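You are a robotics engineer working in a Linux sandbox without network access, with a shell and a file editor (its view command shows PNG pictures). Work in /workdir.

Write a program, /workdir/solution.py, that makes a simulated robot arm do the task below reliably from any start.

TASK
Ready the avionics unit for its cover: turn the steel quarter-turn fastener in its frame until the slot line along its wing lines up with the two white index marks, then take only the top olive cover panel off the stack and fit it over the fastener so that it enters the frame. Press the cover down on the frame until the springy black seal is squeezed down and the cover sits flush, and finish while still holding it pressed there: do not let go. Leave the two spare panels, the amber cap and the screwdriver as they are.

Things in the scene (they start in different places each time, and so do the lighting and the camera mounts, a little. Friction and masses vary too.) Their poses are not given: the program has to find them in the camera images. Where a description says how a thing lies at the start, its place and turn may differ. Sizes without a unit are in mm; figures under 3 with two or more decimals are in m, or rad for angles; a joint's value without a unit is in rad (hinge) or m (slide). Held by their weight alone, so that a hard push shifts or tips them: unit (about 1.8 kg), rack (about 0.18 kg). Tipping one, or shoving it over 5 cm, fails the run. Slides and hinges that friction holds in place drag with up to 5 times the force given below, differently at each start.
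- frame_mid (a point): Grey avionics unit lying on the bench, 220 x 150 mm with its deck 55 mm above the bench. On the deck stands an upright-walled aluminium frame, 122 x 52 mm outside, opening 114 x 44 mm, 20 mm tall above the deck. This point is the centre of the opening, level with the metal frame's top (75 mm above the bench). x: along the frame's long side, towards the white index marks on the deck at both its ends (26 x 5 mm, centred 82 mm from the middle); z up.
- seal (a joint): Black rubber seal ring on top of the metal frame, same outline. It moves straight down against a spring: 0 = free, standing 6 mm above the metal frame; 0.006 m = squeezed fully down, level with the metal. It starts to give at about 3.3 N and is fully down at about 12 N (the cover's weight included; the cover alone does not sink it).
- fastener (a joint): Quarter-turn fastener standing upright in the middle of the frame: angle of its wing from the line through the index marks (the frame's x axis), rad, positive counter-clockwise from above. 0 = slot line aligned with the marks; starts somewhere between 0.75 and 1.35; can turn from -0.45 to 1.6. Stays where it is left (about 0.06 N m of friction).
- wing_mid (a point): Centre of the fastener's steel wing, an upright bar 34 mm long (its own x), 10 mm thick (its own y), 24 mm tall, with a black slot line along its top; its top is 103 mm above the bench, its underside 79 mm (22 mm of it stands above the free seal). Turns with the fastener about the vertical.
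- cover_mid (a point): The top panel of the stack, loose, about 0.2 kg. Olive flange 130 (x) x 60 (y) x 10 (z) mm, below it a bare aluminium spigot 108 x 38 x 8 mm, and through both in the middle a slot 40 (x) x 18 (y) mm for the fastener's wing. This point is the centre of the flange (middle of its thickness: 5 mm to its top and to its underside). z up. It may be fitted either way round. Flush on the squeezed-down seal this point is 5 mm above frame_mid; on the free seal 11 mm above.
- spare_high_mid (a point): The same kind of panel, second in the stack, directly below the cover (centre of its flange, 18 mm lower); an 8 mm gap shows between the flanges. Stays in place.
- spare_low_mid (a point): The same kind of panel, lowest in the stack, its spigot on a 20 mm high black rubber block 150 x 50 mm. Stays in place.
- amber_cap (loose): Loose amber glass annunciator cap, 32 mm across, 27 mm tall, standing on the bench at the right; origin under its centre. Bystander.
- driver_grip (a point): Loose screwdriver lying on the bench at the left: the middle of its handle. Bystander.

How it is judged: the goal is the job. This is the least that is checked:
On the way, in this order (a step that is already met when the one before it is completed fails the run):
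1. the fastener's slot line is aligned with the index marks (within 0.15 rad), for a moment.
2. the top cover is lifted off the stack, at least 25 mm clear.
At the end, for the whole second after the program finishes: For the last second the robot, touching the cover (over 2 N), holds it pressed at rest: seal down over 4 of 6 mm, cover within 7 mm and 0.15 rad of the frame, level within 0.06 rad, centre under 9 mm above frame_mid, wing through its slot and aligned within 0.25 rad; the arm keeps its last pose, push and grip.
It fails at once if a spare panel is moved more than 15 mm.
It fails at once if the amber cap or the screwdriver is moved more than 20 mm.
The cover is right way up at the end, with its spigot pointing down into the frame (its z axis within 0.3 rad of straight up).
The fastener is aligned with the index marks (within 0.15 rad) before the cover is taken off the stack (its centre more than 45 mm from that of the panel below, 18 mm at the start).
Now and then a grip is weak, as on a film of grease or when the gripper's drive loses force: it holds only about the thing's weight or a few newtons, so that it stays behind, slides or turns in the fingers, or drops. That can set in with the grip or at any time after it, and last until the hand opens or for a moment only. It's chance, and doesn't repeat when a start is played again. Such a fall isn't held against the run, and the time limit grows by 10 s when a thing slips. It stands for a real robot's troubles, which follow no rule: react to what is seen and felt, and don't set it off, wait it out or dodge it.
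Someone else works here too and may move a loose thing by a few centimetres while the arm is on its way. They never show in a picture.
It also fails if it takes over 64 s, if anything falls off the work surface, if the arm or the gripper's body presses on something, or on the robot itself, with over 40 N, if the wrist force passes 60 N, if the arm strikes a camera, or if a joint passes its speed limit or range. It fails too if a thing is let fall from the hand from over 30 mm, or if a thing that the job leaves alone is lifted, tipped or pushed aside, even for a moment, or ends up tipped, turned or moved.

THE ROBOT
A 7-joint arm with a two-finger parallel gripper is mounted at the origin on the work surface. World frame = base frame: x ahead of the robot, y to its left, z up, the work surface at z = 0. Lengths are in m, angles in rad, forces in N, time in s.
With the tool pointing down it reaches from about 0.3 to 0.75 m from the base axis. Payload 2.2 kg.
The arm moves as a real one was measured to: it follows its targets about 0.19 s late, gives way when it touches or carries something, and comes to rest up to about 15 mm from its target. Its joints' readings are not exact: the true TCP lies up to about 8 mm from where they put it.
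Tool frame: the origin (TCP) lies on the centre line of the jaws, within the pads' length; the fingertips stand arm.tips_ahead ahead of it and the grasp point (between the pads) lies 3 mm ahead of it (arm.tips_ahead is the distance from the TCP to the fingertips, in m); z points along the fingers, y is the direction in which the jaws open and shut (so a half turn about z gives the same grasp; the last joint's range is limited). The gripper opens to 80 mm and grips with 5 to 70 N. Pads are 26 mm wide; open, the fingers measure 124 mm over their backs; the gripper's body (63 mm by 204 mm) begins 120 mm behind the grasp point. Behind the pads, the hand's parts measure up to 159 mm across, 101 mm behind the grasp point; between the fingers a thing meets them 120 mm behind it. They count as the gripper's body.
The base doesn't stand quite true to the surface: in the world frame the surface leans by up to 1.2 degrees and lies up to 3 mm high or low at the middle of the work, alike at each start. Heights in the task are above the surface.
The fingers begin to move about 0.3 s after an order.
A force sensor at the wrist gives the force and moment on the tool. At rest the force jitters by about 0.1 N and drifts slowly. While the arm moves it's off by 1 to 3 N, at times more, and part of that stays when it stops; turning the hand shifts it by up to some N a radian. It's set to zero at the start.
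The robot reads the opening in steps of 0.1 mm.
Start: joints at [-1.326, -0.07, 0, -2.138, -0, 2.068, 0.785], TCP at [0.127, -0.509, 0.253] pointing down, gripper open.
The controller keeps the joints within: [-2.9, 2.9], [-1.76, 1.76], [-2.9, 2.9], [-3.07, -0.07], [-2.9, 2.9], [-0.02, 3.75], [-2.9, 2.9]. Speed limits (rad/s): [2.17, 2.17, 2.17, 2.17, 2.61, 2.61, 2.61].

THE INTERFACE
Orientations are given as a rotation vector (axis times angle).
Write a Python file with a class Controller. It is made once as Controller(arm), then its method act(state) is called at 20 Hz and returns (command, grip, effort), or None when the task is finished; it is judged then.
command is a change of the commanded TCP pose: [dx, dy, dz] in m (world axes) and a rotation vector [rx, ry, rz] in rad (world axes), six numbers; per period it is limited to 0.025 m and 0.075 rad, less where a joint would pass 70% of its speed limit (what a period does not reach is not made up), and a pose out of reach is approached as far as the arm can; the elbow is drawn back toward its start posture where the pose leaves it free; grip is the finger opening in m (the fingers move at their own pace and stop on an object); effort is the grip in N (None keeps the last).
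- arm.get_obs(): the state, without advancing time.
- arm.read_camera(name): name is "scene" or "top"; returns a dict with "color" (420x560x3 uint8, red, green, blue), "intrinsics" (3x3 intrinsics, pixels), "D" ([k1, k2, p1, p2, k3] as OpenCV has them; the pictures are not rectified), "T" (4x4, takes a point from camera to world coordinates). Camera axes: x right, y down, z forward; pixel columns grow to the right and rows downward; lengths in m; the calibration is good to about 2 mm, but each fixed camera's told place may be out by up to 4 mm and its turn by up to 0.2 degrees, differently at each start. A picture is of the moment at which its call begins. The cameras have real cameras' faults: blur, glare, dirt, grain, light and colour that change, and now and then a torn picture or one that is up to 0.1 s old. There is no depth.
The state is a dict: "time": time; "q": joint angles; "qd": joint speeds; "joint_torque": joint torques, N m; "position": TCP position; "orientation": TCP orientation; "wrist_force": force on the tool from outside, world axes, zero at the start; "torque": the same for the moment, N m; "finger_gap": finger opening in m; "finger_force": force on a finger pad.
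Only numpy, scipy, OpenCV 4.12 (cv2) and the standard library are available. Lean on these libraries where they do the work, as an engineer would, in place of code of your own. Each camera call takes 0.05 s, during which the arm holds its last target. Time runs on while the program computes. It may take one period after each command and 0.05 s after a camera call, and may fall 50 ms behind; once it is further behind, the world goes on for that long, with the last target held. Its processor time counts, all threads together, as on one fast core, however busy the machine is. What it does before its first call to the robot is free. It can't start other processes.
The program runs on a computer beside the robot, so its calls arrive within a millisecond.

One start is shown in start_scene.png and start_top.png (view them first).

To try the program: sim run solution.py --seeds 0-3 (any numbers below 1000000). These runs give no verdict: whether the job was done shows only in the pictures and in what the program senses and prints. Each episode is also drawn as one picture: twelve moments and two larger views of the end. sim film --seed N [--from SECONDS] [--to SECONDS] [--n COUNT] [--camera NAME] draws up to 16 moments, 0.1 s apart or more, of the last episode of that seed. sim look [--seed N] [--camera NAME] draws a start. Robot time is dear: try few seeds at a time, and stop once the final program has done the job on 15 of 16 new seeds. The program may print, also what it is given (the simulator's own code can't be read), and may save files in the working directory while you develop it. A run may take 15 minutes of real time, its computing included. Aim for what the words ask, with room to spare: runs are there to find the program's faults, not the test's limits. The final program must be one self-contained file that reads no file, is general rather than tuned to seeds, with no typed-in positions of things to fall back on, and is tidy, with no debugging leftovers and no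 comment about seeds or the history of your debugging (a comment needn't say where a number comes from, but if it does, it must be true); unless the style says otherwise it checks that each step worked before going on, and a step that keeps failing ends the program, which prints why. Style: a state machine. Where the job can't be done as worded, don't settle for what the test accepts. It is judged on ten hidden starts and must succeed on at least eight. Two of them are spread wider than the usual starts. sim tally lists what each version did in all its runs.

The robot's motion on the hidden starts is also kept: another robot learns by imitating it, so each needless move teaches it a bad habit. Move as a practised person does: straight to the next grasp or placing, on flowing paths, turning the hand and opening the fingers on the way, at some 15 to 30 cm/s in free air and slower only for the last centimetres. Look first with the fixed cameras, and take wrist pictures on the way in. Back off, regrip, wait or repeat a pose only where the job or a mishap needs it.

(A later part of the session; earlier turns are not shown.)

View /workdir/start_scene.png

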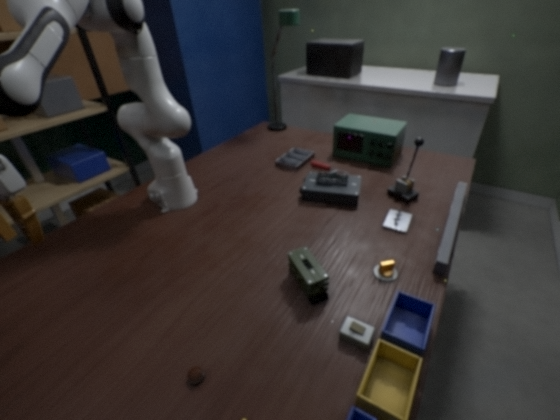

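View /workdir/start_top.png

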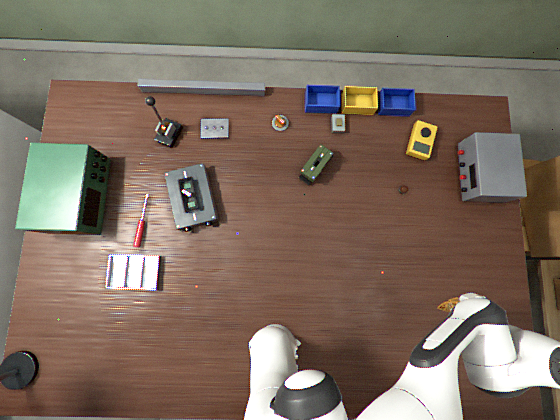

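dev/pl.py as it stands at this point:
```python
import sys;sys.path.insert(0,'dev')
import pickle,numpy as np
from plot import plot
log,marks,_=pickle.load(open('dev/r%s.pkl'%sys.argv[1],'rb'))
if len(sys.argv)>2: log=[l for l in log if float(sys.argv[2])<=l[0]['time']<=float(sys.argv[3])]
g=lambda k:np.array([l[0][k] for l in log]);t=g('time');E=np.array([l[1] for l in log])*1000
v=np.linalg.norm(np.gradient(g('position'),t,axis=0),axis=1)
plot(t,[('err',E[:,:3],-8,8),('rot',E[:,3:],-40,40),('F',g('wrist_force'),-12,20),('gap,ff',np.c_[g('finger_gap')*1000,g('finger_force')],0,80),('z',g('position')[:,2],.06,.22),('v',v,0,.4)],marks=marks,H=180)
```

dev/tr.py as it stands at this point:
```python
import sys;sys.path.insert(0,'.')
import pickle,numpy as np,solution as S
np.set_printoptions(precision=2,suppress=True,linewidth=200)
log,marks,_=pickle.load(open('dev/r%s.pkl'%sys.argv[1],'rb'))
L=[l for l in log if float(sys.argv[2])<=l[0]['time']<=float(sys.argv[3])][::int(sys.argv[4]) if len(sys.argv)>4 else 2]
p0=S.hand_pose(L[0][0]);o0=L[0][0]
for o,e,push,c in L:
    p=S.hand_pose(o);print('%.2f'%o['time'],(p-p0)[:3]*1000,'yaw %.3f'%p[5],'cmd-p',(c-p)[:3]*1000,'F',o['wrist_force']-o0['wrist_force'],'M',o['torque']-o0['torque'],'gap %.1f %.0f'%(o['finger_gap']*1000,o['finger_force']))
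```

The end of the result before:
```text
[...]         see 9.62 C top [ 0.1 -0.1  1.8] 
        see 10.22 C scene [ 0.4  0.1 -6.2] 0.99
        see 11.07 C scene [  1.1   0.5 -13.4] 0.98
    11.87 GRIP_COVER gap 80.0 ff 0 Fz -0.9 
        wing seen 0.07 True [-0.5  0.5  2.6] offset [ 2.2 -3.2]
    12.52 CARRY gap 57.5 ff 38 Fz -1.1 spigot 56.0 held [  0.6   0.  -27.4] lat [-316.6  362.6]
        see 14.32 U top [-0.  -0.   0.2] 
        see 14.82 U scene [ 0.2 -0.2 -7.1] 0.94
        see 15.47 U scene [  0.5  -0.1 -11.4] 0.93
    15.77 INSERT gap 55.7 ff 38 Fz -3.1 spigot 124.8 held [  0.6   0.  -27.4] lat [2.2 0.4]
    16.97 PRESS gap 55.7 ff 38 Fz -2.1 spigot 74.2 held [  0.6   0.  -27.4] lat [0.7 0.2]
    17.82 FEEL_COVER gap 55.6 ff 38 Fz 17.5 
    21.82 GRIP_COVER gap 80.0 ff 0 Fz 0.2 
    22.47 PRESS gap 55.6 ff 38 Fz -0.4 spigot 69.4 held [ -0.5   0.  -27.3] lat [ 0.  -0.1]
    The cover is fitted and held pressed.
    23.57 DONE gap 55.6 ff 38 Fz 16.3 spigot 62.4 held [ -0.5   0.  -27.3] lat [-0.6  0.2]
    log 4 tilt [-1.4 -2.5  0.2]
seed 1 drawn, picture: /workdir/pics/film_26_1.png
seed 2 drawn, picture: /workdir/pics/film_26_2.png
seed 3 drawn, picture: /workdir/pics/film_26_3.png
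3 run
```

```bash
cd /workdir; python3 dev/pl.py 4; python3 dev/tr.py 4 16.7 18.2 1; echo; python3 dev/tr.py 4 21.8 24; echo;python3 dev/tr.py 3 4.3 7.4
```

View /workdir/dev/plot.png

```text
16.72 [0. 0. 0.] yaw 0.084 cmd-p [ 1.23 -2.97 -5.76] F [0. 0. 0.] M [0. 0. 0.] gap 55.7 38
16.77 [ 0.   -0.02 -2.41] yaw 0.084 cmd-p [ 1.23 -2.94 -4.85] F [-0.6   0.65 -0.44] M [-0.    0.01 -0.01] gap 55.7 38
16.82 [ 0.08  0.01 -4.6 ] yaw 0.084 cmd-p [ 1.09 -3.   -4.07] F [-0.42  0.6  -0.78] M [ 0.01  0.01 -0.  ] gap 55.7 38
16.87 [ 0.18  0.11 -6.61] yaw 0.083 cmd-p [ 0.92 -3.14 -3.34] F [-0.47  1.27 -0.97] M [ 0.01  0.01 -0.  ] gap 55.7 38
16.92 [ 0.32  0.22 -8.41] yaw 0.083 cmd-p [ 0.68 -3.32 -2.68] F [-0.67  1.65 -0.2 ] M [ 0.01 -0.01  0.01] gap 55.7 38
16.97 [  0.41   0.27 -10.03] yaw 0.083 cmd-p [-0.08 -2.96 -5.26] F [-0.44  1.27  0.3 ] M [0.02 0.01 0.01] gap 55.7 38
17.02 [  0.53   0.3  -11.33] yaw 0.083 cmd-p [-1.11 -2.68 -7.54] F [-0.99  1.5   2.9 ] M [ 0.1   0.34 -0.  ] gap 55.7 38
17.07 [  0.51   0.34 -11.83] yaw 0.083 cmd-p [ -1.98  -2.42 -10.39] F [-1.2   1.5   3.45] M [ 0.08  0.35 -0.01] gap 55.7 38
17.12 [  0.46   0.36 -11.97] yaw 0.083 cmd-p [ -2.76  -2.17 -13.32] F [-0.63  1.15  3.98] M [0.03 0.29 0.  ] gap 55.7 38
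17.17 [  0.41   0.41 -12.35] yaw 0.083 cmd-p [ -3.44  -1.96 -15.59] F [-0.38  1.39  4.25] M [0.   0.2  0.01] gap 55.7 38
17.22 [  0.39   0.44 -13.06] yaw 0.083 cmd-p [ -4.51  -1.51 -16.44] F [-0.13  1.39  5.3 ] M [0.02 0.09 0.02] gap 55.7 38
17.27 [  0.32   0.55 -14.26] yaw 0.083 cmd-p [ -6.31  -0.76 -16.93] F [0.17 0.42 5.06] M [0.02 0.03 0.01] gap 55.6 38
17.32 [  0.26   0.55 -15.64] yaw 0.083 cmd-p [ -7.9   -0.05 -18.09] F [0.02 0.51 6.88] M [0.07 0.02 0.02] gap 55.6 38
17.37 [  0.2    0.58 -16.77] yaw 0.083 cmd-p [ -9.34   0.56 -19.4 ] F [0.07 0.38 8.48] M [ 0.   -0.11  0.01] gap 55.6 38
17.42 [  0.12   0.6  -17.44] yaw 0.083 cmd-p [-10.69   1.12 -21.36] F [0.41 0.28 8.99] M [-0.07 -0.24  0.  ] gap 55.6 38
17.47 [  0.01   0.62 -17.93] yaw 0.082 cmd-p [-11.94   1.65 -23.58] F [0.75 0.23 8.98] M [-0.1  -0.31  0.01] gap 55.6 38
17.52 [ -0.1    0.62 -18.5 ] yaw 0.082 cmd-p [-13.14   2.16 -25.76] F [1.03 0.38 8.72] M [-0.12 -0.33  0.01] gap 55.6 38
17.57 [ -0.33   0.65 -19.49] yaw 0.082 cmd-p [-14.17   2.64 -27.52] F [1.13 0.28 9.11] M [-0.17 -0.4   0.02] gap 55.6 38
17.62 [ -0.48   0.67 -20.88] yaw 0.082 cmd-p [-15.18   3.07 -28.95] F [ 1.58  0.19 10.85] M [-0.14 -0.52  0.02] gap 55.6 38
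17.67 [ -0.47   0.66 -22.11] yaw 0.082 cmd-p [-15.5    3.2  -28.62] F [-0.27  0.47 20.06] M [0.21 0.21 0.01] gap 55.6 38
17.72 [ -0.47   0.69 -22.16] yaw 0.082 cmd-p [-15.27   3.09 -28.02] F [-0.66  0.94 18.55] M [0.19 0.2  0.03] gap 55.6 38
17.77 [ -0.51   0.68 -22.22] yaw 0.082 cmd-p [-15.09   3.07 -27.58] F [-0.25  0.96 19.02] M [0.16 0.18 0.02] gap 55.6 38
17.82 [ -0.53   0.7  -22.27] yaw 0.082 cmd-p [-6.45  0.26 -5.3 ] F [-0.41  0.99 19.85] M [0.17 0.17 0.02] gap 55.6 38
17.87 [ -0.53   0.7  -22.28] yaw 0.082 cmd-p [-1.25 -1.42  8.15] F [-0.33  0.82 19.78] M [0.16 0.13 0.01] gap 55.6 38
17.92 [ -0.37   0.66 -22.03] yaw 0.082 cmd-p [-1.46 -1.4   7.68] F [-0.33  1.   15.36] M [0.14 0.18 0.01] gap 55.6 38
17.97 [ -0.04   0.54 -21.19] yaw 0.082 cmd-p [-1.62 -1.41  5.82] F [-2.58  1.36 10.14] M [ 0.36  0.81 -0.  ] gap 55.6 38
18.02 [  0.39   0.4  -19.52] yaw 0.083 cmd-p [-1.26 -1.78  1.79] F [-4.31  1.44  8.15] M [0.54 1.23 0.  ] gap 55.6 38
18.07 [  0.76   0.35 -17.55] yaw 0.083 cmd-p [-0.84 -2.23 -2.21] F [-3.13  1.17  5.79] M [ 0.41  0.83 -0.  ] gap 55.6 38
18.12 [  1.06   0.28 -16.19] yaw 0.083 cmd-p [-0.5  -2.53 -4.81] F [-2.43  1.06  4.64] M [0.3  0.63 0.02] gap 55.6 38
18.17 [  1.13   0.29 -15.97] yaw 0.083 cmd-p [-0.13 -2.81 -5.46] F [-0.65  0.37  3.57] M [0.14 0.29 0.  ] gap 58.1 10

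21.82 [0. 0. 0.] yaw 0.082 cmd-p [-5.81 -0.6   5.17] F [0. 0. 0.] M [0. 0. 0.] gap 80.0 0
21.92 [-0.01  0.02 -0.02] yaw 0.082 cmd-p [-6.46 -0.26  6.04] F [ 0.45 -0.51 -0.21] M [-0.03 -0.06  0.01] gap 80.0 0
22.02 [ 0.04  0.1  -0.01] yaw 0.082 cmd-p [-6.78 -0.16  6.44] F [ 0.4  -0.14 -0.57] M [-0.02 -0.05  0.01] gap 80.0 0
22.12 [ 0.12  0.29 -0.01] yaw 0.082 cmd-p [-7.04 -0.38  6.72] F [ 0.4  -0.51 -0.48] M [-0.02 -0.04  0.  ] gap 80.0 0
22.22 [0.17 0.37 0.07] yaw 0.082 cmd-p [-7.26 -0.55  6.8 ] F [ 0.14 -0.45 -0.49] M [-0.02 -0.04  0.  ] gap 73.8 0
22.32 [0.23 0.27 0.27] yaw 0.082 cmd-p [-7.47 -0.48  6.61] F [ 0.41 -0.26 -0.33] M [-0.02 -0.05  0.02] gap 64.3 0
22.42 [0.26 0.21 0.44] yaw 0.082 cmd-p [-7.57 -0.42  6.42] F [ 0.18 -0.23 -0.54] M [ 0.03 -0.06  0.  ] gap 55.8 38
22.52 [0.25 0.23 0.41] yaw 0.082 cmd-p [-6.02 -1.01 -2.54] F [ 0.33 -0.26 -0.7 ] M [ 0.03 -0.04  0.01] gap 55.6 38
22.62 [0.18 0.26 0.35] yaw 0.082 cmd-p [ -6.08  -0.89 -12.38] F [ 0.92 -0.49  0.16] M [-0.05 -0.2   0.02] gap 55.6 38
22.72 [-0.    0.32 -0.11] yaw 0.082 cmd-p [ -7.46  -0.22 -19.47] F [ 2.   -0.93  1.62] M [-0.18 -0.5   0.02] gap 55.6 38
22.82 [-0.05  0.34 -2.43] yaw 0.082 cmd-p [ -9.42   0.54 -22.91] F [ 1.37 -0.91  4.36] M [-0.12 -0.37  0.01] gap 55.6 38
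22.92 [-0.1   0.34 -5.23] yaw 0.082 cmd-p [-12.88   2.01 -23.43] F [ 1.13 -0.33  8.15] M [-0.06 -0.24  0.01] gap 55.6 38
23.02 [-0.14  0.37 -6.31] yaw 0.082 cmd-p [-15.36   3.07 -26.17] F [ 0.7  -0.5  11.47] M [0.09 0.07 0.02] gap 55.6 38
23.12 [-0.27  0.39 -6.43] yaw 0.082 cmd-p [-16.4   3.6 -28. ] F [ 1.69 -0.64 13.05] M [-0.03 -0.23  0.02] gap 55.6 38
23.22 [-0.31  0.42 -6.53] yaw 0.082 cmd-p [-16.85   3.81 -28.87] F [ 1.6  -0.7  14.85] M [-0.03 -0.21  0.03] gap 55.6 38
23.32 [-0.31  0.43 -6.55] yaw 0.082 cmd-p [-16.91   3.79 -28.91] F [ 1.68 -0.65 15.83] M [-0.03 -0.2   0.03] gap 55.6 38
23.42 [-0.33  0.42 -6.58] yaw 0.082 cmd-p [-16.81   3.72 -28.55] F [ 1.52 -0.71 15.86] M [-0.02 -0.2   0.02] gap 55.6 38
23.52 [-0.33  0.43 -6.59] yaw 0.082 cmd-p [-16.73   3.65 -28.28] F [ 1.65 -0.68 15.8 ] M [-0.01 -0.19  0.01] gap 55.6 38

4.30 [0. 0. 0.] yaw 1.395 cmd-p [-1.14  0.65  1.39] F [0. 0. 0.] M [0. 0. 0.] gap 44.0 0
4.40 [ 0.06 -0.68 -1.69] yaw 1.395 cmd-p [-3.84  2.34  2.92] F [-0.39 -0.2   0.07] M [-0.01 -0.   -0.  ] gap 44.0 0
4.50 [-0.16 -1.41 -1.85] yaw 1.394 cmd-p [-4.09  3.65  3.6 ] F [-0.06 -0.41  0.5 ] M [-0.02 -0.   -0.01] gap 44.0 0
4.60 [-0.38 -1.82 -2.06] yaw 1.394 cmd-p [-3.97  4.49  4.15] F [ 0.05 -0.54  0.29] M [-0.02  0.01 -0.  ] gap 44.0 0
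4.70 [-0.44 -1.65 -2.32] yaw 1.393 cmd-p [-3.47  3.29  4.62] F [-0.35 -0.66  0.17] M [-0.02  0.01 -0.01] gap 42.4 0
4.80 [-0.38 -1.07 -2.57] yaw 1.392 cmd-p [-2.23  2.51  5.42] F [0.09 0.08 0.55] M [ 0.01 -0.   -0.01] gap 37.0 0
4.90 [-0.48 -0.89 -2.83] yaw 1.390 cmd-p [-2.64  2.67  5.89] F [-0.11 -0.29  0.78] M [ 0.01 -0.01 -0.01] gap 31.1 0
5.00 [ 1.13 -1.18 -2.58] yaw 1.390 cmd-p [5.19 1.36 7.59] F [ 2.54 -1.55 -2.14] M [-0.19 -0.9  -0.01] gap 25.1 1
5.10 [ 3.63 -1.5  -2.02] yaw 1.390 cmd-p [7.96 0.68 5.1 ] F [ 3.05 -0.58 -2.66] M [-0.24 -0.88 -0.02] gap 19.1 1
5.20 [ 5.65 -1.74 -1.29] yaw 1.390 cmd-p [6.26 0.84 2.44] F [ 1.89 -0.47 -1.86] M [-0.13 -0.65 -0.01] gap 13.1 1
5.35 [ 7.64 -2.16 -0.72] yaw 1.389 cmd-p [ -4.59   4.4  -19.5 ] F [-0.7  -0.29  0.48] M [ 0.05  0.13 -0.17] gap 7.4 35
5.45 [ 7.65 -2.23 -0.98] yaw 1.387 cmd-p [ -4.51   4.75 -18.15] F [-0.51 -0.45  5.04] M [ 0.03  0.1  -0.15] gap 7.4 35
5.55 [ 7.6  -2.28 -1.3 ] yaw 1.385 cmd-p [ -6.66   5.46 -16.97] F [-0.44  0.05 11.32] M [ 0.07  0.23 -0.14] gap 7.4 35
5.65 [ 7.56 -2.34 -1.4 ] yaw 1.367 cmd-p [ -7.67   5.74 -16.55] F [-0.36  0.13 11.82] M [0.09 0.17 0.04] gap 7.4 35
5.75 [ 7.78 -2.3  -1.44] yaw 1.326 cmd-p [ -7.45   5.54 -16.27] F [ 0.42  0.68 11.42] M [-0.01  0.02  0.23] gap 7.4 35
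5.85 [ 8.44 -2.44 -1.43] yaw 1.261 cmd-p [ -6.45   5.12 -15.99] F [ 0.41 -0.35 11.1 ] M [-0.03 -0.02  0.24] gap 7.4 35
5.95 [ 9.15 -2.71 -1.44] yaw 1.175 cmd-p [ -5.06   4.72 -17.17] F [ 1.62 -0.58 10.07] M [-0.2  -0.52  0.26] gap 7.4 35
6.05 [ 9.97 -3.11 -1.35] yaw 1.076 cmd-p [ -4.2    4.47 -18.3 ] F [ 5.73 -2.25  7.74] M [-0.42 -1.26  0.28] gap 7.4 35
6.15 [11.14 -3.76 -1.37] yaw 0.969 cmd-p [ -3.95   4.41 -18.78] F [ 3.44 -0.55  9.22] M [-0.2  -0.47  0.26] gap 7.4 35
6.25 [12.13 -4.53 -1.39] yaw 0.860 cmd-p [ -3.76   4.39 -18.99] F [ 2.93 -0.05 10.5 ] M [-0.16 -0.27  0.25] gap 7.4 35
6.35 [12.98 -5.34 -1.39] yaw 0.755 cmd-p [ -3.64   4.39 -19.08] F [ 2.48 -1.28  9.49] M [-0.14 -0.21  0.24] gap 7.4 35
6.45 [13.71 -6.17 -1.38] yaw 0.659 cmd-p [ -3.58   4.42 -19.1 ] F [ 3.83 -1.3   9.56] M [-0.16 -0.16  0.24] gap 7.4 35
6.55 [14.27 -6.94 -1.4 ] yaw 0.577 cmd-p [ -3.63   4.48 -18.91] F [ 3.35 -0.26 10.6 ] M [-0.11 -0.07  0.23] gap 7.4 35
6.65 [14.68 -7.61 -1.4 ] yaw 0.514 cmd-p [ -4.36   4.78 -18.35] F [ 3.36 -1.47 10.39] M [-0.06 -0.01  0.22] gap 7.4 35
6.75 [14.92 -8.07 -1.4 ] yaw 0.472 cmd-p [ -6.13   4.2  -17.98] F [ 3.51 -1.28 10.34] M [-0.    0.05  0.2 ] gap 7.4 35
6.85 [14.92 -8.25 -1.41] yaw 0.455 cmd-p [ -7.02   3.29 -17.84] F [ 4.27 -0.71  9.48] M [ 0.04 -0.23  0.21] gap 7.4 35
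7.00 [14.91 -8.31 -1.39] yaw 0.453 cmd-p [-1.04  0.75  1.56] F [ 4.8  -0.59  9.6 ] M [ 0.09 -0.34  0.22] gap 7.4 35
7.10 [15.17 -8.42 -1.03] yaw 0.452 cmd-p [-1.54  0.72  0.7 ] F [ 3.85 -0.37  2.25] M [ 0.27 -0.14  0.2 ] gap 7.4 35
7.20 [15.16 -8.42 -1.04] yaw 0.452 cmd-p [-1.55  0.67  0.54] F [ 3.8  -0.58  2.34] M [ 0.2  -0.14  0.21] gap 7.4 35
7.30 [15.15 -8.45 -1.05] yaw 0.452 cmd-p [-1.56  0.67  0.51] F [ 3.57 -0.89  0.59] M [0.17 0.01 0.01] gap 9.8 2
7.40 [14.98 -8.89 -1.05] yaw 0.450 cmd-p [-2.27  1.64  6.79] F [ 3.67 -1.41  0.37] M [ 0.04  0.   -0.01] gap 18.4 0
```

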